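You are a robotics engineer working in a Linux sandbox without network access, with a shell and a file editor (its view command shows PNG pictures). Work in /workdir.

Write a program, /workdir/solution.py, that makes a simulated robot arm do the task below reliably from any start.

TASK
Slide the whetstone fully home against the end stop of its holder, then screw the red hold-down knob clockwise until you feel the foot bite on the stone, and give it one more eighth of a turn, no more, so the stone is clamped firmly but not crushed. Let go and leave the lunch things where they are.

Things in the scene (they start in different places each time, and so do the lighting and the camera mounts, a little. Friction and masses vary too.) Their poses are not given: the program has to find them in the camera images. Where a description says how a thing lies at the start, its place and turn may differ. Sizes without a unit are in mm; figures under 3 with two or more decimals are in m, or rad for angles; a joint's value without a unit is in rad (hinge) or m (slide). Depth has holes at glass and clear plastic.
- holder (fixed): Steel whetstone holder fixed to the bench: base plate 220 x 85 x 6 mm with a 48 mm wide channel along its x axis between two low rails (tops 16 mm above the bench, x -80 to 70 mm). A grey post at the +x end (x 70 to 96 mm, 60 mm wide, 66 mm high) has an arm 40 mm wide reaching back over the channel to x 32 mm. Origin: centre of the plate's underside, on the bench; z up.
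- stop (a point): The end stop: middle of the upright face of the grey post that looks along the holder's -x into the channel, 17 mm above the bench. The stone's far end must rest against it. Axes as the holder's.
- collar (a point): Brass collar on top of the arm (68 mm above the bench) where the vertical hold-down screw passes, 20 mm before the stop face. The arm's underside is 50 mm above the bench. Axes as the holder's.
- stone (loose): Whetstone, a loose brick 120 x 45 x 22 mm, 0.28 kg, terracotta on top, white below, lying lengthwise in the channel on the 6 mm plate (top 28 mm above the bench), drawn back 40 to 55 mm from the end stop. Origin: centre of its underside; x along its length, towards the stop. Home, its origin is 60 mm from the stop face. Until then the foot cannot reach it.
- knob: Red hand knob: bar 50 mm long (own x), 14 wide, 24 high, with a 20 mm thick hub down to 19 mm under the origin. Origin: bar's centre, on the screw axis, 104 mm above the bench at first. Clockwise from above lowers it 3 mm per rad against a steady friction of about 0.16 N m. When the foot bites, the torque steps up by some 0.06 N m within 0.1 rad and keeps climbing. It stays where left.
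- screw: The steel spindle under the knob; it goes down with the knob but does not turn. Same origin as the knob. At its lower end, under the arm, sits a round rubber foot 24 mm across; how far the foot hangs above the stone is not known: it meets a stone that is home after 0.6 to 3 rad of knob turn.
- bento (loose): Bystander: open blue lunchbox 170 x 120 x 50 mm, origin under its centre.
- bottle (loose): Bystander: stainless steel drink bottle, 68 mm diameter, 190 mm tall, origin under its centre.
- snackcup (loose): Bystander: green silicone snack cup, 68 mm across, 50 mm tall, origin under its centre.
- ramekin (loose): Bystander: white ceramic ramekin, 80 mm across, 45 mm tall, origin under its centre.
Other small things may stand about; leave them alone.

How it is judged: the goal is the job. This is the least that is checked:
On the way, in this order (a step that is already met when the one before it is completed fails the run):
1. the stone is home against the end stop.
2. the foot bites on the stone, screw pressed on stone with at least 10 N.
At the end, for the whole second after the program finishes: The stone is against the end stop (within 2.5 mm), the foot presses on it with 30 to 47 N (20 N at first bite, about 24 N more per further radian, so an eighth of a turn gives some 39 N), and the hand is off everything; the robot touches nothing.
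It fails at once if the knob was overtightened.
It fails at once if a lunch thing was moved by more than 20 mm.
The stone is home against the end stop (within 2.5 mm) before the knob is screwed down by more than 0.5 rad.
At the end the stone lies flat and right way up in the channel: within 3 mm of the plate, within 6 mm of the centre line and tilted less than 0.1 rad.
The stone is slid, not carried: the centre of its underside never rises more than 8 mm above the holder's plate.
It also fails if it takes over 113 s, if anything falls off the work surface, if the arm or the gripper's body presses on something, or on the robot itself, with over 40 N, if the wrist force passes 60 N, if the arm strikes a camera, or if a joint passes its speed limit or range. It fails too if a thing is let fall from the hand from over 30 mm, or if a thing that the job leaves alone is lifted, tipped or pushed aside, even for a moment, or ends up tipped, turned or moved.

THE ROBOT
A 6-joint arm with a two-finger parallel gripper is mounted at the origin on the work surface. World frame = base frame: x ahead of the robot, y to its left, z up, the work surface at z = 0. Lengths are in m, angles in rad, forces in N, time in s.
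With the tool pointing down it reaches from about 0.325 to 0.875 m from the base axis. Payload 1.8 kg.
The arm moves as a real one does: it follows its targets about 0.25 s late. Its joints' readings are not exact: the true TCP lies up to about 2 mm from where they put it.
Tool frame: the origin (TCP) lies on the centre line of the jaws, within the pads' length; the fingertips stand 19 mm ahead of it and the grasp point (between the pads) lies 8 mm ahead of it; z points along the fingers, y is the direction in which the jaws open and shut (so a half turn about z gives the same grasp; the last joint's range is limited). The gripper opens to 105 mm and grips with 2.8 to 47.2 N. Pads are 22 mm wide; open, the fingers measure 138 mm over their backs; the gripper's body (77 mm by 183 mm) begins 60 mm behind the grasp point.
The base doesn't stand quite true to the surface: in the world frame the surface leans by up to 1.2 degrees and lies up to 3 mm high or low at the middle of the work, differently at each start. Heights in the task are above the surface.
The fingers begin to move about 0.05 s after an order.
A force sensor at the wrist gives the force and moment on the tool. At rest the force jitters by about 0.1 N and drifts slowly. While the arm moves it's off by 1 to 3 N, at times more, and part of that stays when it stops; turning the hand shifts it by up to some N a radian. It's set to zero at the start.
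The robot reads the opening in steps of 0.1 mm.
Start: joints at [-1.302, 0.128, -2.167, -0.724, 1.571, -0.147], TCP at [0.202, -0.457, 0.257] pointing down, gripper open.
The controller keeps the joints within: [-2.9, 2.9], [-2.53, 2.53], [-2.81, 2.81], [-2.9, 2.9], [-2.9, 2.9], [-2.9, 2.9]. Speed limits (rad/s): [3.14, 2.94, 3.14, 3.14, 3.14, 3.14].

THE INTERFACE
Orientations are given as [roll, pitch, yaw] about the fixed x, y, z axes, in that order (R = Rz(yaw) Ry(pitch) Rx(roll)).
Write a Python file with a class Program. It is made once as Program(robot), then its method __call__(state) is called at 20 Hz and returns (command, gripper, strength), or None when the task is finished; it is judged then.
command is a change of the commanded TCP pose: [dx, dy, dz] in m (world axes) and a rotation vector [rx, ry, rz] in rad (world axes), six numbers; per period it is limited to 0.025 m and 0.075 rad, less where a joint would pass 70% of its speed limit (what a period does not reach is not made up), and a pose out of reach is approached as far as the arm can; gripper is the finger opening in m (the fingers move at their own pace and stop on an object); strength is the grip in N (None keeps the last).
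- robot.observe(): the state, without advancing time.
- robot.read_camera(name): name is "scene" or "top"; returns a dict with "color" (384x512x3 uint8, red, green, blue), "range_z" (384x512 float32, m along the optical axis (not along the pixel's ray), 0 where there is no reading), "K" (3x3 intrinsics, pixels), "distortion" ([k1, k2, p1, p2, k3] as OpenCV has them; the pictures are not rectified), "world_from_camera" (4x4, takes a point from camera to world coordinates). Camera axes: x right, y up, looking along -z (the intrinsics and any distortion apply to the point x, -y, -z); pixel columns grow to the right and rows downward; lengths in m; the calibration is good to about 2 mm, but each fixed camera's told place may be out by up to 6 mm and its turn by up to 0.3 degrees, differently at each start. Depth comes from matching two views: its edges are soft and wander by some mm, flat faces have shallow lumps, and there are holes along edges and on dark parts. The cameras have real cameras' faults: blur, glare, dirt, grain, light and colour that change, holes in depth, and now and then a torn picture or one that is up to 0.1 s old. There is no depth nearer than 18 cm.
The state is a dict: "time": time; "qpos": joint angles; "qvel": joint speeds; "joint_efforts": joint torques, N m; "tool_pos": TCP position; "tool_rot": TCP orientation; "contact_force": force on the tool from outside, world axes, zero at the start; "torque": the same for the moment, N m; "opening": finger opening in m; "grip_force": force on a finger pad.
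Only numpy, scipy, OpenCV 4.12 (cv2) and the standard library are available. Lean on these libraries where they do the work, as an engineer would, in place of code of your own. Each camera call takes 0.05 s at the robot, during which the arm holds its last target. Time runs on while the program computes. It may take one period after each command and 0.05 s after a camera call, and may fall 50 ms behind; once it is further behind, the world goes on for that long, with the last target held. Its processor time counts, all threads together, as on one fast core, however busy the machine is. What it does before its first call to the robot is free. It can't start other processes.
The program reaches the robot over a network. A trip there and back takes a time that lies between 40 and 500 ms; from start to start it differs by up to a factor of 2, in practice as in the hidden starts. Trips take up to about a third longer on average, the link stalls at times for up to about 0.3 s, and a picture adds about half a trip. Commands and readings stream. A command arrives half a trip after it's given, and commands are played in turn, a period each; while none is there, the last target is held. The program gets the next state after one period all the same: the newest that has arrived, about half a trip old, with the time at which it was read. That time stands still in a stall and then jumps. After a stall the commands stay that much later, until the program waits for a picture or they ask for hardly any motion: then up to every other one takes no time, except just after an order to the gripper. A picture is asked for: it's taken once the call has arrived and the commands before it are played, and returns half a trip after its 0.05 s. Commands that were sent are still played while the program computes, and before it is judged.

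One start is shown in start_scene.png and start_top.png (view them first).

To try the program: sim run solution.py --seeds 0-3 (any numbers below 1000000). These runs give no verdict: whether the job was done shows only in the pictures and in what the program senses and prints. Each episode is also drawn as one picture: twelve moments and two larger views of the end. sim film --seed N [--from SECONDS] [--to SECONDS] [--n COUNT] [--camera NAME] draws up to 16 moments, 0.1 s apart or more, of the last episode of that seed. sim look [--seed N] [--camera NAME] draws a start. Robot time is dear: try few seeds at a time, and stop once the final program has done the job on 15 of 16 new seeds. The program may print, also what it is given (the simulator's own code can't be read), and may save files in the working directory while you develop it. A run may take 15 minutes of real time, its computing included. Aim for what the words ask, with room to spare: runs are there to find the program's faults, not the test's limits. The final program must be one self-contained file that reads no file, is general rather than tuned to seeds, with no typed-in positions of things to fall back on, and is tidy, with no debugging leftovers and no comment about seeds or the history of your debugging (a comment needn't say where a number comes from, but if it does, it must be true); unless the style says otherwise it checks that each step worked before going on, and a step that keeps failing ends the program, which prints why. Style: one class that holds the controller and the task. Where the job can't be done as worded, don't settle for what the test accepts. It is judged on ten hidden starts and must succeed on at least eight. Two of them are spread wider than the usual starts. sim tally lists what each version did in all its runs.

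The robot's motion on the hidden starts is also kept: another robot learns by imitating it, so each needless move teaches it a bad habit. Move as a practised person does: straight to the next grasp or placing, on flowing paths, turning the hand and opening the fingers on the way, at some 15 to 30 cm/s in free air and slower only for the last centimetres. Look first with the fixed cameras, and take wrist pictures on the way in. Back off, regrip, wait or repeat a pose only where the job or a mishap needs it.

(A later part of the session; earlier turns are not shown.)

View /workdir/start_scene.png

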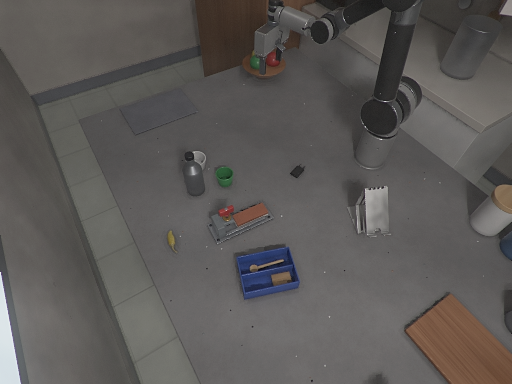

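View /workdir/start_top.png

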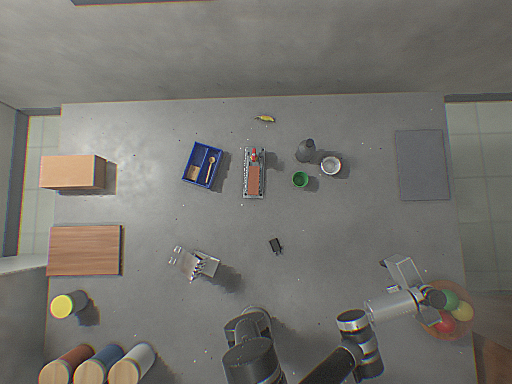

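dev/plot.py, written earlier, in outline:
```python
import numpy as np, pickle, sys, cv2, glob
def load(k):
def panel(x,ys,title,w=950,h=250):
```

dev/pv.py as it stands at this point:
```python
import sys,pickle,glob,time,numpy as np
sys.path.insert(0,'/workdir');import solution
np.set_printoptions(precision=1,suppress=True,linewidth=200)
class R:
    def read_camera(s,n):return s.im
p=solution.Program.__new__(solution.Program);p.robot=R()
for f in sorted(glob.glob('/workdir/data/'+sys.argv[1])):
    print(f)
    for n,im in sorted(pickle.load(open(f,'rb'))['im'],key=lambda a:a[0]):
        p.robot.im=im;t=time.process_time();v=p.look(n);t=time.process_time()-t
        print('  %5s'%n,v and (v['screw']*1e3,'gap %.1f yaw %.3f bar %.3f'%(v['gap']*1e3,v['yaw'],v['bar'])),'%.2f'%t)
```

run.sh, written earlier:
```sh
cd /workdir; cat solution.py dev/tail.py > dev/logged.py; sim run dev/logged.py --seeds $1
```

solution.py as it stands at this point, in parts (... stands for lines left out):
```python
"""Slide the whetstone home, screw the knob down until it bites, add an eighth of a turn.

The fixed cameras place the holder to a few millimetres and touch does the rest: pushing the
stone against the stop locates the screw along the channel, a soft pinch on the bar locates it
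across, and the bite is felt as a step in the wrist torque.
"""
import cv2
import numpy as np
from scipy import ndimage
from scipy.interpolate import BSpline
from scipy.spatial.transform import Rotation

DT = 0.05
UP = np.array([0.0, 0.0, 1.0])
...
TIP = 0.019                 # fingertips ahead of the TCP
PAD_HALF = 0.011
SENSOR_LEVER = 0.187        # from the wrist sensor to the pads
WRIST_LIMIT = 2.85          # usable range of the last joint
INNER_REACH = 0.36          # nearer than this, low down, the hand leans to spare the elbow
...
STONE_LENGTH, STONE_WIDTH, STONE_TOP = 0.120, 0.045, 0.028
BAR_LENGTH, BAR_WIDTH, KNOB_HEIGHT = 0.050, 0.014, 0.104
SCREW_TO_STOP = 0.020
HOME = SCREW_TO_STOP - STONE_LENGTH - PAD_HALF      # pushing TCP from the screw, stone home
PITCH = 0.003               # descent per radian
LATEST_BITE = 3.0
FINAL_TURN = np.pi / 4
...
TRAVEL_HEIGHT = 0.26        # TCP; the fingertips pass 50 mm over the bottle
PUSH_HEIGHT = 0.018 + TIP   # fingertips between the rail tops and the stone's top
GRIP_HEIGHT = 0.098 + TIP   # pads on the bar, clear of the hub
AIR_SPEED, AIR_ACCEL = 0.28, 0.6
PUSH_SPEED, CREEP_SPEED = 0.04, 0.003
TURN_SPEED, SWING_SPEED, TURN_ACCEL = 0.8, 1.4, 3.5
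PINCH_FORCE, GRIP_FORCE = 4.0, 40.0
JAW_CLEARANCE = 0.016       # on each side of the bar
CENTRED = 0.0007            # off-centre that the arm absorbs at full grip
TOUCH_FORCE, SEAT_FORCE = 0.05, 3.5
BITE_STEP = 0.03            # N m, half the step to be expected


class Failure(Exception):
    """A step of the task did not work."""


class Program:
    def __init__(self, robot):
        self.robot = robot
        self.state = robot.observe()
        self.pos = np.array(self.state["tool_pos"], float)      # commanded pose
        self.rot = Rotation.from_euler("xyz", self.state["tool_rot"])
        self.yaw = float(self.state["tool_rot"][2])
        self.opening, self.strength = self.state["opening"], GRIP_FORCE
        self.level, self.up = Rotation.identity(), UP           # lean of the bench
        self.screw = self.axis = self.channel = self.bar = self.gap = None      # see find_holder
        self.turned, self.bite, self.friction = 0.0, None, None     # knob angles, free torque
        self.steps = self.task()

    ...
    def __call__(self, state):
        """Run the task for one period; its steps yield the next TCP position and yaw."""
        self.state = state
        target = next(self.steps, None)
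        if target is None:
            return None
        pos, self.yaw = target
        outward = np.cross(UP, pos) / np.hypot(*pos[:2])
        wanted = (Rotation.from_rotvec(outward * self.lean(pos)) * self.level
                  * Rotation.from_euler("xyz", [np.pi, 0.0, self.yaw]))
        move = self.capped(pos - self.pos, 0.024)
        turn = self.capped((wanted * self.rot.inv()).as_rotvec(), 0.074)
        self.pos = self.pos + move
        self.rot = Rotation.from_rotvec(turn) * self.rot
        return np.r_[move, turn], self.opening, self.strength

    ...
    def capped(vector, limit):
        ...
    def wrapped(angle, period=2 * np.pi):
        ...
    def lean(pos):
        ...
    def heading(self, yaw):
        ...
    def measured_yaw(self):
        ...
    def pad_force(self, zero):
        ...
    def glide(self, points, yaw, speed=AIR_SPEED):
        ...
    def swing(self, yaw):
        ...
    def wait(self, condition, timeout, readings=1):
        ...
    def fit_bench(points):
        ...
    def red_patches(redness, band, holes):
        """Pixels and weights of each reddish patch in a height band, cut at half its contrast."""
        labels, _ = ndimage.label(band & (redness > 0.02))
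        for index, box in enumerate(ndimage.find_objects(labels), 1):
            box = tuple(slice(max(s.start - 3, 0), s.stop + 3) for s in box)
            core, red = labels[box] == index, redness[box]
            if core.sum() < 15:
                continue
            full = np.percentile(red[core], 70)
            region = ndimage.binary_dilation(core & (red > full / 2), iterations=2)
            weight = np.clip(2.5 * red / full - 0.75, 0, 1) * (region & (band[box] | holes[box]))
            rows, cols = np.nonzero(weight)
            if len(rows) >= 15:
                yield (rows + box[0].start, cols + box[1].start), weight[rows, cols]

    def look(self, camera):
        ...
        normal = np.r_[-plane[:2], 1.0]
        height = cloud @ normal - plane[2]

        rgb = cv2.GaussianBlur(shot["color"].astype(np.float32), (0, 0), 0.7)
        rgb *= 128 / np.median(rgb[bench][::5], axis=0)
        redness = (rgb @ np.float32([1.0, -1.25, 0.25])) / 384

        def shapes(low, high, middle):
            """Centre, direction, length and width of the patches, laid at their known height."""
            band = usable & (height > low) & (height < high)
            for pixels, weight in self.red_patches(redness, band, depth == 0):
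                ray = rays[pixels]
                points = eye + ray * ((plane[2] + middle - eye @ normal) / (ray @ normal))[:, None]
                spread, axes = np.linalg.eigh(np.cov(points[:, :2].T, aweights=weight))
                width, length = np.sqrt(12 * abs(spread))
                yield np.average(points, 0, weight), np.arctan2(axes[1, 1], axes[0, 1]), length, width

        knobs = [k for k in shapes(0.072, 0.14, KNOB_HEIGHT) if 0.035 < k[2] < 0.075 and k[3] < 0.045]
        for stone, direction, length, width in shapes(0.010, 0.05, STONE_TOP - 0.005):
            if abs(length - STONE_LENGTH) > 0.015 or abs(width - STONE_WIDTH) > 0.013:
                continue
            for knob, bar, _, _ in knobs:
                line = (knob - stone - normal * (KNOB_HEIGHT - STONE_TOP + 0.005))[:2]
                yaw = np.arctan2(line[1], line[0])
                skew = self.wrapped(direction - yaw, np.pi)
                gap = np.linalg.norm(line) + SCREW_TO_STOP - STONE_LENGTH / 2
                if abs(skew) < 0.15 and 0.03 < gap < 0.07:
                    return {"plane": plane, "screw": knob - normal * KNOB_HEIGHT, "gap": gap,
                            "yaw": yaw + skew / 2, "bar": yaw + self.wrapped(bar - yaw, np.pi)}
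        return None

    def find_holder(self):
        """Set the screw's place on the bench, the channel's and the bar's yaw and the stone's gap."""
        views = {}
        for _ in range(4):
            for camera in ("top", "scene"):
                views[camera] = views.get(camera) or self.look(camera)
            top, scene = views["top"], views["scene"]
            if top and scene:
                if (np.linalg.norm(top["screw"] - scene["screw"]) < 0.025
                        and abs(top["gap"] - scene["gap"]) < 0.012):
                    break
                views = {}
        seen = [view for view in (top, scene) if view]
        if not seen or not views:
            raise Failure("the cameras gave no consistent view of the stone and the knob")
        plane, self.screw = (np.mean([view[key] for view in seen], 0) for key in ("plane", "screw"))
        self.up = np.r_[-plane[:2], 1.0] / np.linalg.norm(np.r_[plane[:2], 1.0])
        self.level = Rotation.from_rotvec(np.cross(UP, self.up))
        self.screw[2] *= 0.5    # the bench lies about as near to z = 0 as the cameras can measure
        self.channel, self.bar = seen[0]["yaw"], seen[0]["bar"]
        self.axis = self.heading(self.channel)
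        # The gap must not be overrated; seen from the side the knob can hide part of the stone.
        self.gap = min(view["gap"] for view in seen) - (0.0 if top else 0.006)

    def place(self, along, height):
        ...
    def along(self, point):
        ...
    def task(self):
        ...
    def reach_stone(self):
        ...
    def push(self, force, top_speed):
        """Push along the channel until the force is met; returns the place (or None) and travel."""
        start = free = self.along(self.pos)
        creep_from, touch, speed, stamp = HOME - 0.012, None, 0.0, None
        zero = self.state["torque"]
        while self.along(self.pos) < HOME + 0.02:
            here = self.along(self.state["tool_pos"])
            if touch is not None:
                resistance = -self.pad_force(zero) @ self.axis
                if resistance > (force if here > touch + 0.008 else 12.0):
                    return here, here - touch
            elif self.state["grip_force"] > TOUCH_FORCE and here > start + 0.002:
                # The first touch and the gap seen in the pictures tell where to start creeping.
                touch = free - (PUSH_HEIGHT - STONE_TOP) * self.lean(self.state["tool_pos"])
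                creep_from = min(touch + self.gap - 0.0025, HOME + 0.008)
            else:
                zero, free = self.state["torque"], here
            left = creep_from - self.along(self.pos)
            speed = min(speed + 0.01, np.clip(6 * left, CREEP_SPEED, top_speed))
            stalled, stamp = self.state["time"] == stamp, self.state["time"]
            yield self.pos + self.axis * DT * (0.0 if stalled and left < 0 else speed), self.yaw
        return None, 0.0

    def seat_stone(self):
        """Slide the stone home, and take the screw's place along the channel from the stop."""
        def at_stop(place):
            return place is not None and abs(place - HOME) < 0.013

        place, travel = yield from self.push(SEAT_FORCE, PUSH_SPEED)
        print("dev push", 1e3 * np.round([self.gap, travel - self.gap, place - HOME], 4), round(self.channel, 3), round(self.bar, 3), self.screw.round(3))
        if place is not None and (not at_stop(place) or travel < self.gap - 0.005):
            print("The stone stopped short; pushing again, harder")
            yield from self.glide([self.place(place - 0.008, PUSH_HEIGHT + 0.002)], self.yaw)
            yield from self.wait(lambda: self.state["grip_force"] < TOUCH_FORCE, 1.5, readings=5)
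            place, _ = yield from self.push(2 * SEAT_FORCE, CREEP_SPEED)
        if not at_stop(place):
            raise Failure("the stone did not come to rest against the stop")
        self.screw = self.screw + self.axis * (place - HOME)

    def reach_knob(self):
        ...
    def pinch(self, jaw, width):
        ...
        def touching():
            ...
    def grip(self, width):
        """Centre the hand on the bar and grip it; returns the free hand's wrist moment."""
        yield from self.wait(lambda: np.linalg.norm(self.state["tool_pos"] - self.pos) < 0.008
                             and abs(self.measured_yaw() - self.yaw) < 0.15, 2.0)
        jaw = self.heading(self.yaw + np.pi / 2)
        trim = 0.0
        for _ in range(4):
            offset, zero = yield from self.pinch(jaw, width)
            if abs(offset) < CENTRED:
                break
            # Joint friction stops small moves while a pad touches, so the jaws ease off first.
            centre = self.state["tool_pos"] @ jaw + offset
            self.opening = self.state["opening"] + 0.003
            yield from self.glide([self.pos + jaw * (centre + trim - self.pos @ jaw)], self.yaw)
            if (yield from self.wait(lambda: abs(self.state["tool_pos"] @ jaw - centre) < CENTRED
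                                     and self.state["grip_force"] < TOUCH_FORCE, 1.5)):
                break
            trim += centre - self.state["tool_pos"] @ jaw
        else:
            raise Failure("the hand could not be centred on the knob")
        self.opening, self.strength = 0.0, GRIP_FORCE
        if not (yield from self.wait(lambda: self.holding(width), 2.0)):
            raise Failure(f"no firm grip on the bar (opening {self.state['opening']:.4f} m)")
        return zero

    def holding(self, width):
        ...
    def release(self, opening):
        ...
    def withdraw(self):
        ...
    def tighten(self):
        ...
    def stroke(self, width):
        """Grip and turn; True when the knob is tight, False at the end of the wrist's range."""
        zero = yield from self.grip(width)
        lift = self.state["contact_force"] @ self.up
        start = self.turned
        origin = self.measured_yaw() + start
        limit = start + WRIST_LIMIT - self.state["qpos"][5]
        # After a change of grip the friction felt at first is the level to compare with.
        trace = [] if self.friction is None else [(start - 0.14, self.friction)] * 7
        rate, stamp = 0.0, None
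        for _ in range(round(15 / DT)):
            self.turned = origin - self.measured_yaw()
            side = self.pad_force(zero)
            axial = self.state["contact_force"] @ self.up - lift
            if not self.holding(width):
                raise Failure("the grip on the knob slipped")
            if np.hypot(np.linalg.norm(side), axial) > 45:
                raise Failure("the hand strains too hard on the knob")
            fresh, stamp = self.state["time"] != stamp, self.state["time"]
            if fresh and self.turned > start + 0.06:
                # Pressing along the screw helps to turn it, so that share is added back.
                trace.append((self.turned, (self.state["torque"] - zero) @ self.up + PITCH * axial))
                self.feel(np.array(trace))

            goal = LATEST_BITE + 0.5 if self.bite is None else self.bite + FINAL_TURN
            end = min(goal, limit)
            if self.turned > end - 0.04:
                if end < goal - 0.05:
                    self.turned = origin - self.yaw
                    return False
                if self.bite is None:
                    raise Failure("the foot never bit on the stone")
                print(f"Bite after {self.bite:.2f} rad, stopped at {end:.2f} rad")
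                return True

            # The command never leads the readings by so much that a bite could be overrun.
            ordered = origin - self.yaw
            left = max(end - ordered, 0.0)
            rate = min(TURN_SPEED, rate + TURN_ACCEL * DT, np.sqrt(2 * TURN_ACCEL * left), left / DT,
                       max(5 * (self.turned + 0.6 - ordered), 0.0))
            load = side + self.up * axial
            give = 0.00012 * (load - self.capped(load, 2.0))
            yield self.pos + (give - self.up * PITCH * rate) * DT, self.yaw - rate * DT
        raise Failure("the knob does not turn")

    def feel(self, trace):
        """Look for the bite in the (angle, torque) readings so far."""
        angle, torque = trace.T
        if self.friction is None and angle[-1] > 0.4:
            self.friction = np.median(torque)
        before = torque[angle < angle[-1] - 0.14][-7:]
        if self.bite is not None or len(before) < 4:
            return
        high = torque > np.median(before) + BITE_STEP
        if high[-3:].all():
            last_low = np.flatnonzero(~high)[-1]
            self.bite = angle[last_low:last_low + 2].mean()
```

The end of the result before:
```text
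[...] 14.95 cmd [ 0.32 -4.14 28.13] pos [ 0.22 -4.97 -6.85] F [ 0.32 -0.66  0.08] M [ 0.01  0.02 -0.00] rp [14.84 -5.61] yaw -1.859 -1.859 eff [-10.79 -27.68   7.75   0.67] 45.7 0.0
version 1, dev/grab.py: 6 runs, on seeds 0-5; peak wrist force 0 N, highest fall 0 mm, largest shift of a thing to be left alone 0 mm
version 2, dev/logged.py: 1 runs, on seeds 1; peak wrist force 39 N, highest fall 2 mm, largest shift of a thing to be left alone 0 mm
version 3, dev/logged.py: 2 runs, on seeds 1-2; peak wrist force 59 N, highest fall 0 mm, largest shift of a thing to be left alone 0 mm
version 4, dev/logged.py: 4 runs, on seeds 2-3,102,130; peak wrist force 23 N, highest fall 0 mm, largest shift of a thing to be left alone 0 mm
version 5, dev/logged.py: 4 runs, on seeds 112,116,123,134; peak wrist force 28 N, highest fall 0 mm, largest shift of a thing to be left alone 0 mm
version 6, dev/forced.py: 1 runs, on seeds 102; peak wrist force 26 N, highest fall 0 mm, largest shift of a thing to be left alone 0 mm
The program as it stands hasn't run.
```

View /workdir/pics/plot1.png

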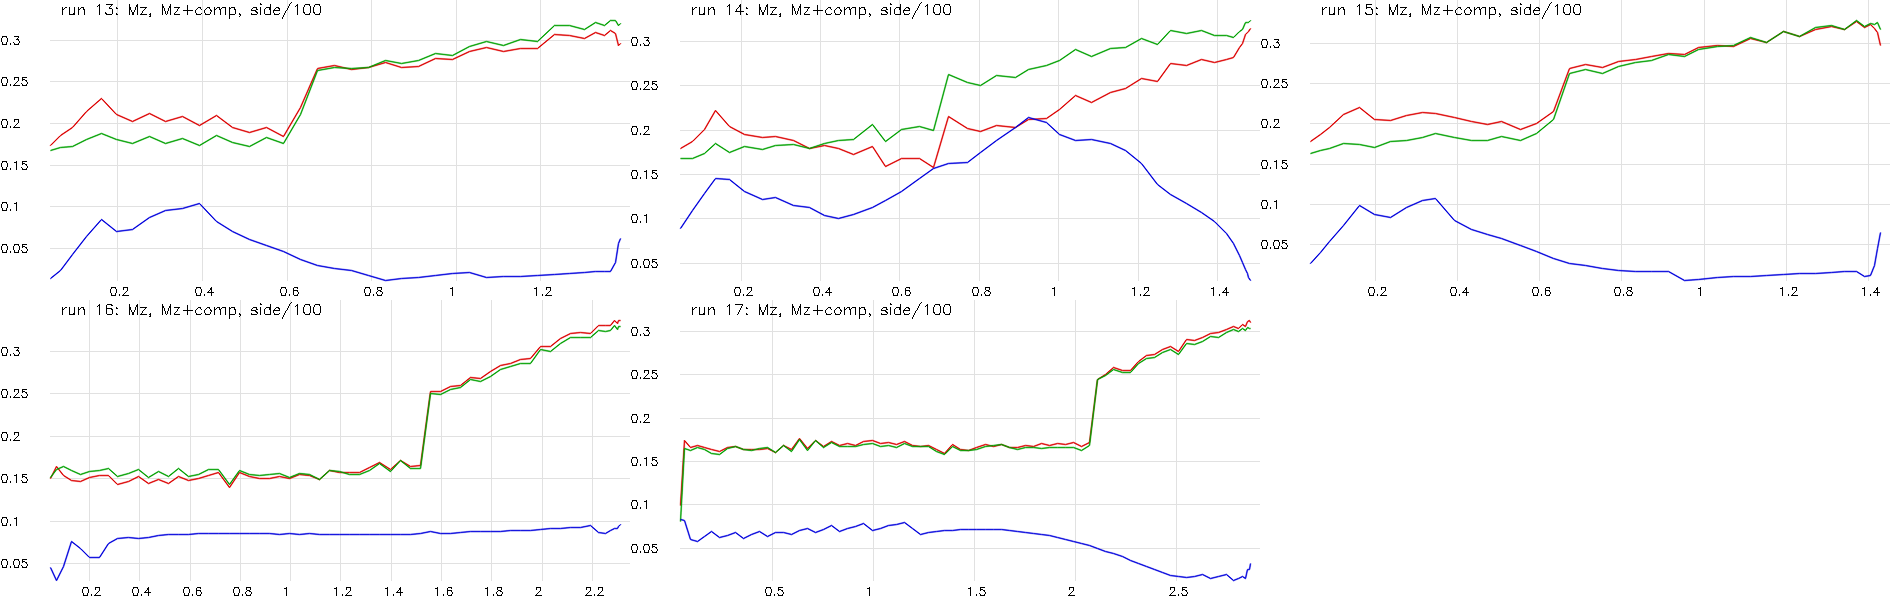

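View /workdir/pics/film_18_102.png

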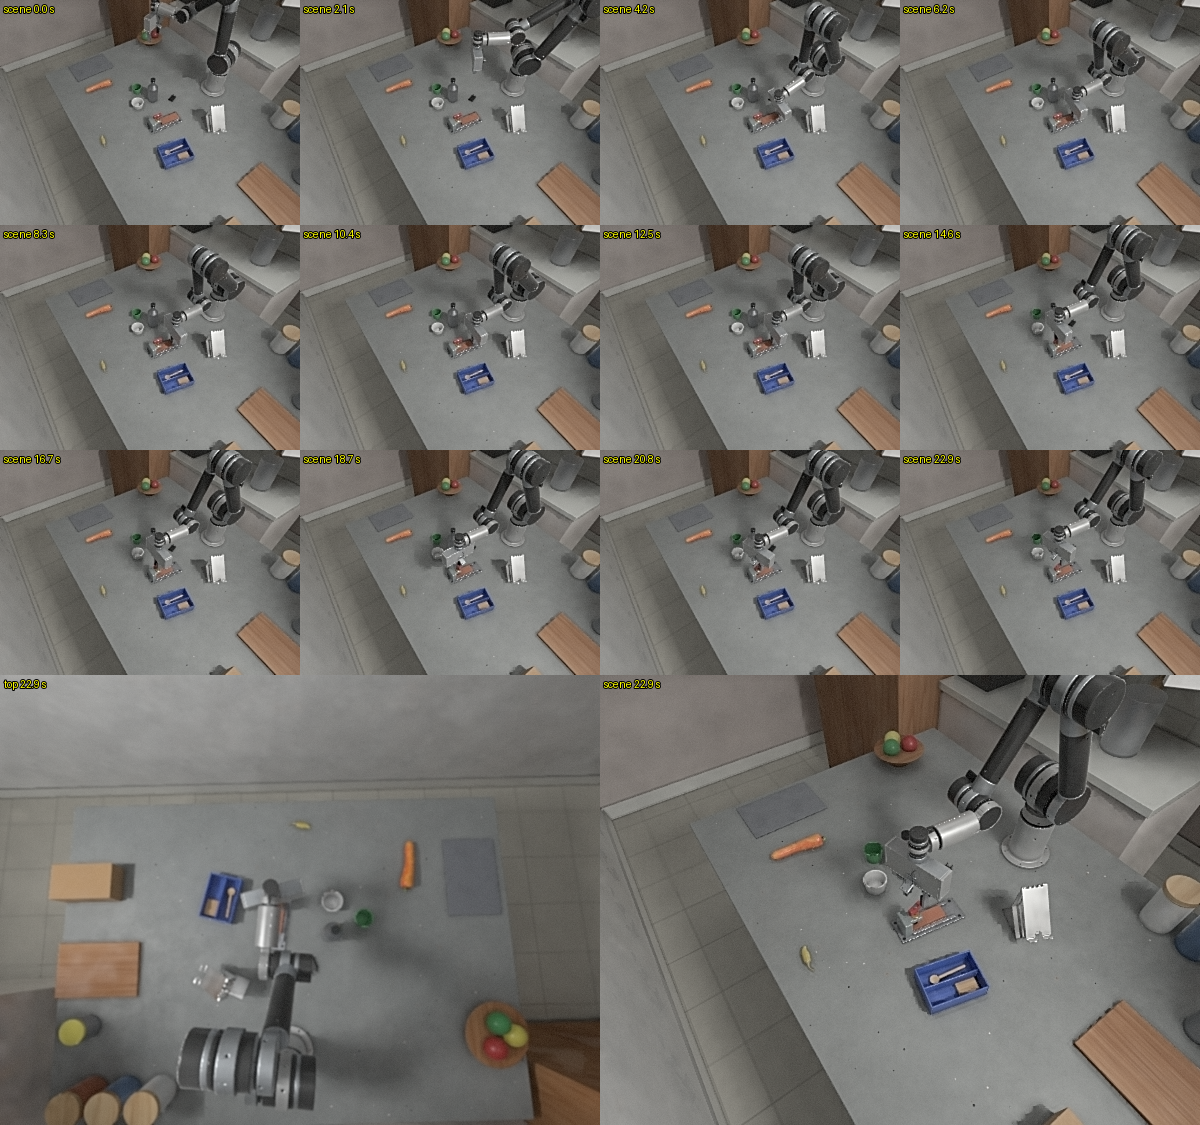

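```bash
cd /workdir; cat > dev/m.py <<'E'
import sys; sys.path.insert(0,'/workdir/dev')
from plot import *
from scipy.spatial.transform import Rotation as R
for k in sys.argv[1:]:
    D=load(k);g=(D['grip_force']>25);y=np.unwrap(D['tool_rot'][:,2])
    i0=np.flatnonzero(g)[0];i1=i0+np.argmin(g[i0:]);th=y[i0]-y
    up=-R.from_euler('xyz',D['tool_rot'][i0-1]).apply([0,0,1])
    tq=D['torque']@up+.003*D['contact_force']@up
    I=[i for i in range(i0,i1) if th[i]>.06 and D['time'][i]!=D['time'][i-1]];a=th[I];t=tq[I]
    st=np.array([t[j-2:j+1].min()-np.median(t[:j][a[:j]<a[j]-.14][-7:]) if (a[:j]<a[j]-.14).sum()>=4 else 0 for j in range(len(a))])
    j=np.argmax(st>.03);F=np.linalg.norm(D['contact_force']-D['contact_force'][i0-8],axis=1)
    print(k,'pre-bite max %.3f'%st[:j-1].max(),'peak %.3f'%st.max(),'n>.035',(st[j:j+8]>.035).sum(),'at %.2f'%a[j],'F turn %.0f'%F[i0:i1].max(),'stalls',(np.diff(D['time'])==0).sum(), 'rise at end %.3f'%(t[-3:].mean()-np.median(t[max(j-10,0):j-3])))
E
python3 dev/m.py 7 9 10 11 12 13 14 15 16 17
cat > dev/mask.py <<'E'
import sys,pickle,glob,numpy as np,cv2
sys.path.insert(0,'/workdir');import solution
class R:
    def read_camera(s,n):return s.im
p=solution.Program.__new__(solution.Program);p.robot=R();orig=p.red_patches;out=[]
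for k in sys.argv[1:]:
  for n,im in pickle.load(open(glob.glob('/workdir/data/r%s_*'%k)[0],'rb'))['im']:
    if n!='top':continue
    W=np.zeros((384,512,3));red=[]
    def rp(r,b,h):
        red.append(r)
        for px,w in orig(r,b,h): W[px+(len(red),)]=w;yield px,w
    p.red_patches=rp;p.robot.im=im;v=p.look(n) or v0 if 'v0' in dir() else p.look(n);v0=v
    m=W[100:220,170:340,2]>.9;l=cv2.connectedComponentsWithStats(m.astype(np.uint8));c=l[3][1+np.argmax(l[2][1:,4])];u,v_=int(c[0])+170,int(c[1])+92
    s=np.s_[v_-32:v_+32,u-25:u+25]
    out.append(np.vstack([cv2.resize(x,None,fx=7,fy=7,interpolation=0) for x in(im['color'][s][...,::-1],(W[s]*255).astype(np.uint8),cv2.applyColorMap(np.clip(red[0][s]*1000+30,0,255).astype(np.uint8),cv2.COLORMAP_TURBO))]))
cv2.imwrite('/workdir/pics/plot.png',np.hstack(out))
E
python3 dev/mask.py 13 15 16 14
```

View /workdir/pics/plot.png

```text
7 pre-bite max 0.000 peak 0.072 n>.035 5 at 2.40 F turn 8 stalls 0 rise at end 0.133
9 pre-bite max 0.004 peak 0.079 n>.035 5 at 1.83 F turn 13 stalls 0 rise at end 0.144
10 pre-bite max 0.000 peak 0.064 n>.035 5 at 1.11 F turn 18 stalls 0 rise at end 0.087
11 pre-bite max 0.006 peak 0.080 n>.035 5 at 2.06 F turn 12 stalls 2 rise at end 0.141
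12 pre-bite max 0.006 peak 0.089 n>.035 5 at 2.82 F turn 10 stalls 0 rise at end 0.096
13 pre-bite max 0.000 peak 0.089 n>.035 5 at 0.71 F turn 17 stalls 0 rise at end 0.144
14 pre-bite max 0.015 peak 0.061 n>.035 5 at 0.80 F turn 27 stalls 0 rise at end 0.133
15 pre-bite max 0.010 peak 0.083 n>.035 5 at 0.75 F turn 18 stalls 0 rise at end 0.137
16 pre-bite max 0.004 peak 0.093 n>.035 5 at 1.63 F turn 13 stalls 0 rise at end 0.167
17 pre-bite max 0.005 peak 0.087 n>.035 5 at 2.19 F turn 11 stalls 2 rise at end 0.138
```

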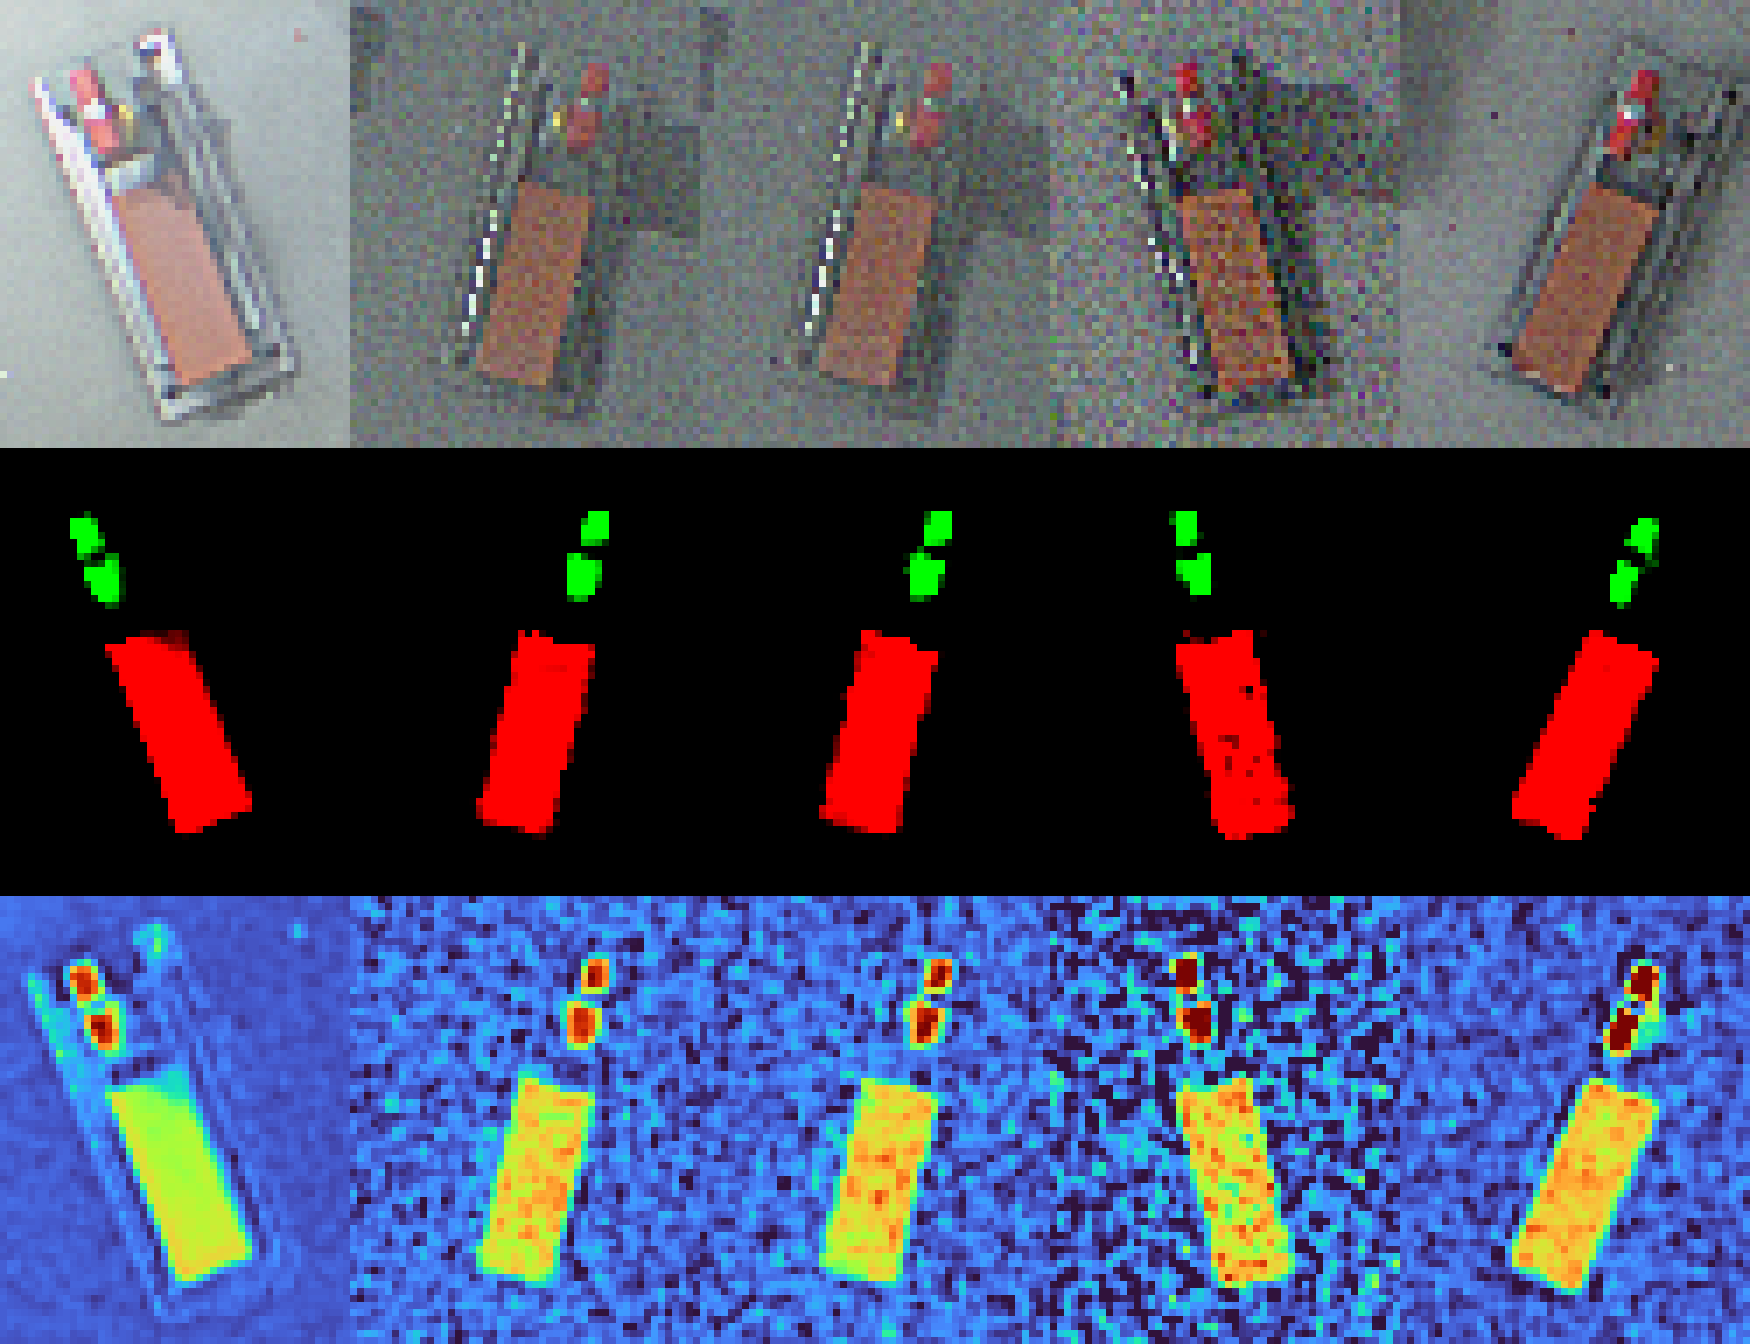

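```bash
cd /workdir; python3 - <<'E'
s=open('solution.py').read()
s=s.replace('''        labels, _ = ndimage.label(band & (redness > 0.02))
''','''        reddish = band & (redness > 0.02)
        # The screw's bare end can cut the bar in two, so patches that nearly touch are joined.
        labels = ndimage.label(ndimage.binary_dilation(reddish))[0] * reddish
''')
a=s.index('        def shapes(');b=s.index('    def find_holder')
s=s[:a]+'''        def shapes(low, high, middle):
            """The reddish patches between two heights, laid out at the thing's known height."""
            band = usable & (height > low) & (height < high)
            for pixels, weight in self.red_patches(redness, band, depth == 0):
                ray = rays[pixels]
                points = eye + ray * ((plane[2] + middle - eye @ normal) / (ray @ normal))[:, None]
                points -= normal * middle
                spread, axes = np.linalg.eigh(np.cov(points[:, :2].T, aweights=weight))
                width, length = np.sqrt(12 * abs(spread))
                yield SimpleNamespace(points=points, weight=weight, length=length, width=width,
                                      centre=np.average(points, 0, weight),
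                                      yaw=np.arctan2(axes[1, 1], axes[0, 1]))

        knobs = [knob for knob in shapes(0.072, 0.14, KNOB_HEIGHT)
                 if 0.035 < knob.length < 0.075 and knob.width < 0.045]
        for stone in shapes(0.010, 0.05, STONE_TOP - 0.005):
            if abs(stone.length - STONE_LENGTH) > 0.018 or abs(stone.width - STONE_WIDTH) > 0.013:
                continue
            for knob in knobs:
                line = knob.centre - stone.centre
                yaw = np.arctan2(line[1], line[0])
                skew = self.wrapped(stone.yaw - yaw, np.pi)
                # The far end may be shaded or hidden, so the gap is taken from the near end.
                along = (stone.points - knob.centre) @ line / np.linalg.norm(line)
                order = np.argsort(along)
                share = np.cumsum(stone.weight[order]) / stone.weight.sum()
                near_end = np.polyfit(share[share < 0.4], along[order][share < 0.4], 1)[1]
                gap = SCREW_TO_STOP - STONE_LENGTH - near_end
                if abs(skew) < 0.15 and 0.025 < gap < 0.075:
                    return {"plane": plane, "screw": knob.centre, "gap": gap, "yaw": yaw + skew / 2,
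                            "bar": yaw + self.wrapped(knob.yaw - yaw, np.pi)}
        return None

'''+s[b:]
s=s.replace('import cv2\n','from types import SimpleNamespace\n\nimport cv2\n')
open('solution.py','w').write(s)
E
python3 dev/pv.py 'r[79]_*';python3 dev/pv.py 'r1[0-6]*'; python3 dev/pv.py 'g*' | grep -c None;  python3 dev/pv.py 'g[145]*'
```

```text
/workdir/data/r7_6331.pkl
  scene (array([581. ,  45.7,  -9.1]), 'gap 54.0 yaw 0.379 bar 0.431') 0.04
    top (array([576.1,  54.7,  -3.7]), 'gap 51.7 yaw 0.351 bar 0.364') 0.03
/workdir/data/r9_7727.pkl
  scene (array([539.1,  -9.4,  -0.6]), 'gap 54.8 yaw 0.069 bar 0.230') 0.04
    top (array([537.7, -16.1,   1. ]), 'gap 55.5 yaw 0.064 bar 0.057') 0.04
/workdir/data/r10_7726.pkl
  scene (array([519.8, -60.4,   3.7]), 'gap 44.8 yaw -0.080 bar 0.108') 0.04
    top (array([526. , -59.1,   0.1]), 'gap 44.7 yaw -0.071 bar -0.078') 0.04
/workdir/data/r11_7731.pkl
  scene (array([514.4,  28.5,  -5. ]), 'gap 46.1 yaw -0.144 bar -0.025') 0.04
    top (array([523.7,  32.4,   1.9]), 'gap 45.6 yaw -0.157 bar -0.145') 0.04
/workdir/data/r12_7728.pkl
  scene (array([ 661.1, -135.9,   -8.2]), 'gap 46.1 yaw -0.321 bar -0.364') 0.03
    top (array([ 668.7, -142.5,    3.1]), 'gap 45.5 yaw -0.326 bar -0.330') 0.04
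/workdir/data/r13_10732.pkl
  scene (array([608.8, 213.7,   3.3]), 'gap 50.6 yaw 0.401 bar 0.437') 0.04
    top (array([608.9, 217.1,   0.7]), 'gap 49.1 yaw 0.370 bar 0.373') 0.04
/workdir/data/r14_10733.pkl
  scene (array([608. ,  59.4,  -0.8]), 'gap 53.9 yaw -0.381 bar -0.298') 0.03
    top (array([605. ,  68.6,  -1.7]), 'gap 55.3 yaw -0.383 bar -0.370') 0.04
/workdir/data/r15_10734.pkl
  scene (array([ 650.1, -200.6,    0.1]), 'gap 53.0 yaw -0.246 bar -0.205') 0.03
    top (array([ 656.6, -197.2,    0.1]), 'gap 50.9 yaw -0.247 bar -0.270') 0.04
    top (array([ 657.1, -197. ,    0.2]), 'gap 51.1 yaw -0.233 bar -0.279') 0.03
/workdir/data/r16_10735.pkl
  scene (array([674.2,  43.5,  -5.1]), 'gap 51.2 yaw 0.228 bar 0.316') 0.04
    top (array([681. ,  36.3,  -2.5]), 'gap 52.2 yaw 0.218 bar 0.219') 0.04
0
/workdir/data/g1_878.pkl
  scene (array([581. ,  45.7,  -9.1]), 'gap 54.0 yaw 0.379 bar 0.431') 0.04
  scene (array([581.8,  46.1,  -9.2]), 'gap 54.4 yaw 0.376 bar 0.422') 0.04
  scene (array([580.9,  45.7,  -9. ]), 'gap 53.9 yaw 0.378 bar 0.423') 0.04
    top (array([576.1,  54.7,  -3.7]), 'gap 51.7 yaw 0.351 bar 0.364') 0.04
    top (array([576. ,  54.6,  -3.8]), 'gap 51.8 yaw 0.352 bar 0.366') 0.04
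    top (array([576. ,  54.7,  -3.9]), 'gap 51.5 yaw 0.355 bar 0.364') 0.04
/workdir/data/g4_2197.pkl
  scene (array([667.1,  33.8,   3.8]), 'gap 46.9 yaw -0.326 bar -0.292') 0.04
  scene (array([667.1,  33.8,   3.8]), 'gap 47.0 yaw -0.336 bar -0.284') 0.03
  scene (array([667.1,  33.9,   3.9]), 'gap 47.0 yaw -0.334 bar -0.279') 0.04
    top (array([667.7,  29.4,  -2.4]), 'gap 48.9 yaw -0.342 bar -0.328') 0.04
    top (array([666.3,  29.8,  -2.6]), 'gap 47.3 yaw -0.343 bar -0.314') 0.04
    top (array([666.5,  29.7,  -2.4]), 'gap 47.8 yaw -0.343 bar -0.320') 0.04
/workdir/data/g5_2200.pkl
  scene (array([643.8,  -0.7,   2.4]), 'gap 55.3 yaw -0.179 bar -0.097') 0.03
  scene (array([643.4,  -0.7,   2.3]), 'gap 55.0 yaw -0.182 bar -0.067') 0.03
  scene (array([643.1,  -0.3,   2.4]), 'gap 54.0 yaw -0.167 bar -0.034') 0.03
    top (array([640.7,  -1.3,  -1. ]), 'gap 55.4 yaw -0.180 bar -0.163') 0.04
    top (array([641.5,  -1.4,  -0.7]), 'gap 56.0 yaw -0.179 bar -0.174') 0.04
    top (array([641.4,  -1.4,  -0.9]), 'gap 55.7 yaw -0.175 bar -0.174') 0.04
```

```bash
cd /workdir; python3 - <<'E'
s=open('solution.py').read()
s=''.join(l for l in s.splitlines(True) if '"dev ' not in l)
a=s.index('        jaw = self.heading(self.yaw + np.pi / 2)\n        trim');b=s.index('        else:\n            raise Failure("the hand could not be centred')
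s=s[:a]+'''        across, jaw = self.heading(self.yaw), self.heading(self.yaw + np.pi / 2)
        centre, trim = self.pos, 0.0

        def miss(direction):
            return (centre - self.state["tool_pos"]) @ direction

        for _ in range(4):
            offset, zero = yield from self.pinch(jaw, width)
            if abs(offset) < CENTRED:
                break
            # Joint friction stops small moves while a pad touches, so the jaws ease off first.
            centre = centre + jaw * (offset - miss(jaw))
            self.opening = self.state["opening"] + 0.003
            yield from self.glide([centre + jaw * trim], self.yaw)
            yield from self.wait(lambda: abs(miss(jaw)) < CENTRED and abs(miss(across)) < 2 * CENTRED
                                 and self.state["grip_force"] < TOUCH_FORCE, 1.5)
            if abs(miss(jaw)) < CENTRED:
                break
            trim += miss(jaw)
'''+s[b:]
s=s.replace('touch + self.gap - 0.0025','touch + self.gap - 0.003').replace('(0.0 if top else 0.006)','(0.0 if top else 0.003)')
s=s.replace("# The gap must not be overrated; seen from the side the knob can hide part of the stone.","# An overrated gap would ram the stop, so the smaller figure is taken.")
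s=s.replace('scene["screw"]) < 0.025','scene["screw"]) < 0.03')
s=s.replace('BITE_STEP = 0.03            # N m, half the step to be expected','BITE_STEP = 0.035           # N m, a little over half the step to be expected')
s=s.replace('outward = np.cross','sideways = np.cross').replace('from_rotvec(outward *','from_rotvec(sideways *')
s=s.replace('''        self.screw = self.screw + self.axis * (place - HOME)
''','''        print(f"Stone home after {1e3 * travel:.0f} mm (gap seen: {1e3 * self.gap:.0f} mm)")
        self.screw = self.screw + self.axis * (place - HOME)
''')
s=s.replace('''            place, _ = yield from self.push(2 * SEAT_FORCE, CREEP_SPEED)
''','''            place, more = yield from self.push(2 * SEAT_FORCE, CREEP_SPEED)
            travel += more
''')
s=s.replace('''                print(f"Bite after {self.bite:.2f} rad, stopped at {end:.2f} rad")
''','''                rise = np.mean([torque for _, torque in trace[-3:]]) - self.before_bite
                print(f"Bite at {self.bite:.2f} rad, stopped at {end:.2f} rad, torque up {rise:.3f} N m")
''')
s=s.replace('''            self.bite = angle[last_low:last_low + 2].mean()
''','''            self.bite, self.before_bite = angle[last_low:last_low + 2].mean(), np.median(before)
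''')
s=s.replace('''        self.turned, self.bite, self.friction = 0.0, None, None     # knob angles, free torque
''','''        self.turned, self.bite = 0.0, None                      # knob angles
        self.friction = self.before_bite = None                 # knob torques
''')
open('solution.py','w').write(s)
E
sh dev/run.sh 112,2; sed -n 15,50p solution.py; sed -n '/def task/,$p' solution.py
```

```text
seed 112: ran (17.5 s)
  peaks (forces smoothed over 0.04 s; joint_speed as a share of its limit): {'wrist_N': 22.94, 'joint_speed': 0.29}
  printed:
    Stone home after 55 mm (gap seen: 54 mm)
    Bite at 0.71 rad, stopped at 1.50 rad, torque up 0.134 N m
    /workdir/data/r18_14863.pkl
seed 2: ran (22.9 s)
  peaks (forces smoothed over 0.04 s; joint_speed as a share of its limit): {'wrist_N': 21.04, 'joint_speed': 0.45}
  printed:
    Stone home after 48 mm (gap seen: 45 mm)
    Bite at 2.81 rad, stopped at 3.60 rad, torque up 0.174 N m
    /workdir/data/r19_14864.pkl
seed 2 drawn, picture: /workdir/pics/film_20_2.png
seed 112 drawn, picture: /workdir/pics/film_20_112.png
2 run
DT = 0.05
UP = np.array([0.0, 0.0, 1.0])

# Robot (m, rad)
TIP = 0.019                 # fingertips ahead of the TCP
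PAD_HALF = 0.011
SENSOR_LEVER = 0.187        # from the wrist sensor to the pads
WRIST_LIMIT = 2.85          # usable range of the last joint
INNER_REACH = 0.36          # nearer than this, low down, the hand leans to spare the elbow

# Stone and holder (m, rad); heights are above the bench
STONE_LENGTH, STONE_WIDTH, STONE_TOP = 0.120, 0.045, 0.028
BAR_LENGTH, BAR_WIDTH, KNOB_HEIGHT = 0.050, 0.014, 0.104
SCREW_TO_STOP = 0.020
HOME = SCREW_TO_STOP - STONE_LENGTH - PAD_HALF      # pushing TCP from the screw, stone home
PITCH = 0.003               # descent per radian
LATEST_BITE = 3.0
FINAL_TURN = np.pi / 4

# Motion (m, rad, s, N)
TRAVEL_HEIGHT = 0.26        # TCP; the fingertips pass 50 mm over the bottle
PUSH_HEIGHT = 0.018 + TIP   # fingertips between the rail tops and the stone's top
GRIP_HEIGHT = 0.098 + TIP   # pads on the bar, clear of the hub
AIR_SPEED, AIR_ACCEL = 0.28, 0.6
PUSH_SPEED, CREEP_SPEED = 0.04, 0.003
TURN_SPEED, SWING_SPEED, TURN_ACCEL = 0.8, 1.4, 3.5
PINCH_FORCE, GRIP_FORCE = 4.0, 40.0
JAW_CLEARANCE = 0.016       # on each side of the bar
CENTRED = 0.0007            # off-centre that the arm absorbs at full grip
TOUCH_FORCE, SEAT_FORCE = 0.05, 3.5
BITE_STEP = 0.035           # N m, a little over half the step to be expected


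class Failure(Exception):
    """A step of the task did not work."""

    def task(self):
        try:
            self.find_holder()
            yield from self.reach_stone()
            yield from self.seat_stone()
            yield from self.reach_knob()
            yield from self.tighten()
        except Failure as reason:
            print(f"Stopped: {reason}")
        yield from self.withdraw()

    def reach_stone(self):
        """Arc over the lunch things and come down behind the stone, shutting the fingers."""
        behind = HOME - self.gap - 0.018
        above = self.place(behind, TRAVEL_HEIGHT)
        self.opening = 0.0
        yield from self.glide([(self.pos + above) / 2, above, self.place(behind, 0.14),
                               self.place(behind, PUSH_HEIGHT)], self.channel)

    def push(self, force, top_speed):
        """Push along the channel until the force is met; returns the place (or None) and travel."""
        start = free = self.along(self.pos)
        creep_from, touch, speed, stamp = HOME - 0.012, None, 0.0, None
        zero = self.state["torque"]
        while self.along(self.pos) < HOME + 0.02:
            here = self.along(self.state["tool_pos"])
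            if touch is not None:
                resistance = -self.pad_force(zero) @ self.axis
                if resistance > (force if here > touch + 0.008 else 12.0):
                    return here, here - touch
            elif self.state["grip_force"] > TOUCH_FORCE and here > start + 0.002:
                # The first touch and the gap seen in the pictures tell where to start creeping.
                touch = free - (PUSH_HEIGHT - STONE_TOP) * self.lean(self.state["tool_pos"])
                creep_from = min(touch + self.gap - 0.003, HOME + 0.008)
            else:
                zero, free = self.state["torque"], here
            left = creep_from - self.along(self.pos)
            speed = min(speed + 0.01, np.clip(6 * left, CREEP_SPEED, top_speed))
            stalled, stamp = self.state["time"] == stamp, self.state["time"]
            yield self.pos + self.axis * DT * (0.0 if stalled and left < 0 else speed), self.yaw
        return None, 0.0

    def seat_stone(self):
        """Slide the stone home, and take the screw's place along the channel from the stop."""
        def at_stop(place):
            return place is not None and abs(place - HOME) < 0.013

        place, travel = yield from self.push(SEAT_FORCE, PUSH_SPEED)
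        if place is not None and (not at_stop(place) or travel < self.gap - 0.005):
            print("The stone stopped short; pushing again, harder")
            yield from self.glide([self.place(place - 0.008, PUSH_HEIGHT + 0.002)], self.yaw)
            yield from self.wait(lambda: self.state["grip_force"] < TOUCH_FORCE, 1.5, readings=5)
            place, more = yield from self.push(2 * SEAT_FORCE, CREEP_SPEED)
            travel += more
        if not at_stop(place):
            raise Failure("the stone did not come to rest against the stop")
        print(f"Stone home after {1e3 * travel:.0f} mm (gap seen: {1e3 * self.gap:.0f} mm)")
        self.screw = self.screw + self.axis * (place - HOME)

    def reach_knob(self):
        """Draw back off the stone and arc over until the open fingers straddle the bar."""
        back = self.along(self.pos) - 0.022
        crest = GRIP_HEIGHT + 0.035
        path = [self.place(back + 0.006, PUSH_HEIGHT), self.place(back, PUSH_HEIGHT),
                self.place(back, PUSH_HEIGHT + 0.03), self.place(back + 0.03, crest),
                self.place(0.0, crest), self.place(0.0, GRIP_HEIGHT)]
        for pos, yaw in self.glide(path, self.bar, 0.2):
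            if (pos - self.screw) @ self.up > PUSH_HEIGHT + 0.03:
                self.opening = BAR_WIDTH + 2 * JAW_CLEARANCE
            yield pos, yaw

    def pinch(self, jaw, width):
        """Shut softly; returns the bar's offset along the jaws and the free hand's wrist moment."""
        self.opening, self.strength = 0.0, PINCH_FORCE
        free = [self.state["torque"]]

        def touching():
            if self.state["grip_force"] < TOUCH_FORCE:
                free.append(self.state["torque"])
            return self.state["grip_force"] > 0.3 * PINCH_FORCE

        if not (yield from self.wait(touching, 2.5, readings=3)):
            raise Failure("the fingers did not find the knob")
        zero = np.median(free[-5:], axis=0)
        # The jaws stop at the first pad's touch, so the spare opening is twice the offset.
        spare = max(self.state["opening"] - width, 0.0)
        return np.sign(self.pad_force(zero) @ jaw) * spare / 2, zero

    def grip(self, width):
        """Centre the hand on the bar and grip it; returns the free hand's wrist moment."""
        yield from self.wait(lambda: np.linalg.norm(self.state["tool_pos"] - self.pos) < 0.008
                             and abs(self.measured_yaw() - self.yaw) < 0.15, 2.0)
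        across, jaw = self.heading(self.yaw), self.heading(self.yaw + np.pi / 2)
        centre, trim = self.pos, 0.0

        def miss(direction):
            return (centre - self.state["tool_pos"]) @ direction

        for _ in range(4):
            offset, zero = yield from self.pinch(jaw, width)
            if abs(offset) < CENTRED:
                break
            # Joint friction stops small moves while a pad touches, so the jaws ease off first.
            centre = centre + jaw * (offset - miss(jaw))
            self.opening = self.state["opening"] + 0.003
            yield from self.glide([centre + jaw * trim], self.yaw)
            yield from self.wait(lambda: abs(miss(jaw)) < CENTRED and abs(miss(across)) < 2 * CENTRED
                                 and self.state["grip_force"] < TOUCH_FORCE, 1.5)
            if abs(miss(jaw)) < CENTRED:
                break
            trim += miss(jaw)
        else:
            raise Failure("the hand could not be centred on the knob")
        self.opening, self.strength = 0.0, GRIP_FORCE
        if not (yield from self.wait(lambda: self.holding(width), 2.0)):
            raise Failure(f"no firm grip on the bar (opening {self.state['opening']:.4f} m)")
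        return zero

    def holding(self, width):
        return self.state["grip_force"] > GRIP_FORCE / 2 and abs(self.state["opening"] - width) < 0.003

    def release(self, opening):
        """Open the jaws, staying where the grip has led the hand; True once they are free."""
        self.opening = opening
        yield np.r_[self.state["tool_pos"][:2], self.pos[2]], self.yaw
        return (yield from self.wait(lambda: self.state["grip_force"] < TOUCH_FORCE, 2.0))

    def withdraw(self):
        """Take the hand off the stone or the knob."""
        if self.pos[2] < (PUSH_HEIGHT + GRIP_HEIGHT) / 2:
            back = self.pos - self.axis * 0.02
            yield from self.glide([back, back, back + self.up * 0.06], self.yaw)
        elif self.pos[2] < 2 * KNOB_HEIGHT:
            yield from self.release(min(self.state["opening"] + 2 * JAW_CLEARANCE, 0.1))
            yield from self.glide([self.pos + self.up * 0.05], self.yaw)

    def tighten(self):
        """Screw down to the bite and an eighth on, changing grip if the wrist runs out of range."""
        width, other = BAR_WIDTH, BAR_LENGTH
        while not (yield from self.stroke(width)):
            width, other = other, width
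            if not (yield from self.release(BAR_LENGTH + 2 * JAW_CLEARANCE)):
                raise Failure("the fingers did not come off the knob")
            yield from self.swing(self.yaw + np.pi / 2)

    def stroke(self, width):
        """Grip and turn; True when the knob is tight, False at the end of the wrist's range."""
        zero = yield from self.grip(width)
        lift = self.state["contact_force"] @ self.up
        start = self.turned
        origin = self.measured_yaw() + start
        limit = start + WRIST_LIMIT - self.state["qpos"][5]
        # After a change of grip the friction felt at first is the level to compare with.
        trace = [] if self.friction is None else [(start - 0.14, self.friction)] * 7
        rate, stamp = 0.0, None
        for _ in range(round(15 / DT)):
            self.turned = origin - self.measured_yaw()
            side = self.pad_force(zero)
            axial = self.state["contact_force"] @ self.up - lift
            if not self.holding(width):
                raise Failure("the grip on the knob slipped")
            if np.hypot(np.linalg.norm(side), axial) > 45:
                raise Failure("the hand strains too hard on the knob")
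            fresh, stamp = self.state["time"] != stamp, self.state["time"]
            if fresh and self.turned > start + 0.06:
                # Pressing along the screw helps to turn it, so that share is added back.
                trace.append((self.turned, (self.state["torque"] - zero) @ self.up + PITCH * axial))
                self.feel(np.array(trace))

            goal = LATEST_BITE + 0.5 if self.bite is None else self.bite + FINAL_TURN
            end = min(goal, limit)
            if self.turned > end - 0.04:
                if end < goal - 0.05:
                    self.turned = origin - self.yaw
                    return False
                if self.bite is None:
                    raise Failure("the foot never bit on the stone")
                rise = np.mean([torque for _, torque in trace[-3:]]) - self.before_bite
                print(f"Bite at {self.bite:.2f} rad, stopped at {end:.2f} rad, torque up {rise:.3f} N m")
                return True

            # The command never leads the readings by so much that a bite could be overrun.
            ordered = origin - self.yaw
            left = max(end - ordered, 0.0)
            rate = min(TURN_SPEED, rate + TURN_ACCEL * DT, np.sqrt(2 * TURN_ACCEL * left), left / DT,
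                       max(5 * (self.turned + 0.6 - ordered), 0.0))
            load = side + self.up * axial
            give = 0.00012 * (load - self.capped(load, 2.0))
            yield self.pos + (give - self.up * PITCH * rate) * DT, self.yaw - rate * DT
        raise Failure("the knob does not turn")

    def feel(self, trace):
        """Look for the bite in the (angle, torque) readings so far."""
        angle, torque = trace.T
        if self.friction is None and angle[-1] > 0.4:
            self.friction = np.median(torque)
        before = torque[angle < angle[-1] - 0.14][-7:]
        if self.bite is not None or len(before) < 4:
            return
        high = torque > np.median(before) + BITE_STEP
        if high[-3:].all():
            last_low = np.flatnonzero(~high)[-1]
            self.bite, self.before_bite = angle[last_low:last_low + 2].mean(), np.median(before)
```

```bash
cd /workdir; python3 - <<'E'
s=open('solution.py').read()
s=s.replace("if end < goal - 0.05:\n","if end < goal - 0.08:   # the last few degrees are not worth a change of grip\n")
open('solution.py','w').write(s)
E
sim run solution.py --seeds 5000-5007
```

```text
seed 5000: ran (16.71 s)
  peaks (forces smoothed over 0.04 s; joint_speed as a share of its limit): {'wrist_N': 16.51, 'joint_speed': 0.37}
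  printed:
    Stone home after 53 mm (gap seen: 52 mm)
    Bite at 1.48 rad, stopped at 2.27 rad, torque up 0.140 N m
seed 5001: ran (17.82 s)
  peaks (forces smoothed over 0.04 s; joint_speed as a share of its limit): {'wrist_N': 16.56, 'joint_speed': 0.29}
  printed:
    Stone home after 44 mm (gap seen: 45 mm)
    Bite at 1.97 rad, stopped at 2.76 rad, torque up 0.153 N m
seed 5002: ran (15.67 s)
  peaks (forces smoothed over 0.04 s; joint_speed as a share of its limit): {'wrist_N': 50.86, 'joint_speed': 0.27}
  printed:
    Stone home after 51 mm (gap seen: 49 mm)
    Stopped: the hand strains too hard on the knob
seed 5003: ran (17.26 s)
  peaks (forces smoothed over 0.04 s; joint_speed as a share of its limit): {'wrist_N': 18.68, 'joint_speed': 0.29}
  printed:
    Stone home after 50 mm (gap seen: 49 mm)
    Bite at 1.82 rad, stopped at 2.60 rad, torque up 0.096 N m
seed 5004: ran (16.47 s)
  peaks (forces smoothed over 0.04 s; joint_speed as a share of its limit): {'wrist_N': 19.3, 'joint_speed': 0.26}
  printed:
    Stone home after 54 mm (gap seen: 56 mm)
    Bite at 1.07 rad, stopped at 1.85 rad, torque up 0.161 N m
seed 5005: ran (22.93 s)
  peaks (forces smoothed over 0.04 s; joint_speed as a share of its limit): {'wrist_N': 13.0, 'joint_speed': 0.45}
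  printed:
    Stone home after 42 mm (gap seen: 42 mm)
    Bite at 2.81 rad, stopped at 3.59 rad, torque up 0.108 N m
seed 5006: ran (18.14 s)
  peaks (forces smoothed over 0.04 s; joint_speed as a share of its limit): {'wrist_N': 18.5, 'joint_speed': 0.32}
  printed:
    Stone home after 51 mm (gap seen: 47 mm)
    Bite at 1.53 rad, stopped at 2.31 rad, torque up 0.146 N m
seed 5007: ran (21.5 s)
  peaks (forces smoothed over 0.04 s; joint_speed as a share of its limit): {'wrist_N': 22.4, 'joint_speed': 0.45}
  printed:
    Stone home after 55 mm (gap seen: 55 mm)
    Bite at 2.93 rad, stopped at 3.72 rad, torque up 0.141 N m
seed 5000 drawn, picture: /workdir/pics/film_28_5000.png
seed 5001 drawn, picture: /workdir/pics/film_28_5001.png
seed 5002 drawn, picture: /workdir/pics/film_28_5002.png
seed 5003 drawn, picture: /workdir/pics/film_28_5003.png
seed 5004 drawn, picture: /workdir/pics/film_28_5004.png
seed 5005 drawn, picture: /workdir/pics/film_28_5005.png
seed 5006 drawn, picture: /workdir/pics/film_28_5006.png
seed 5007 drawn, picture: /workdir/pics/film_28_5007.png
8 run
```

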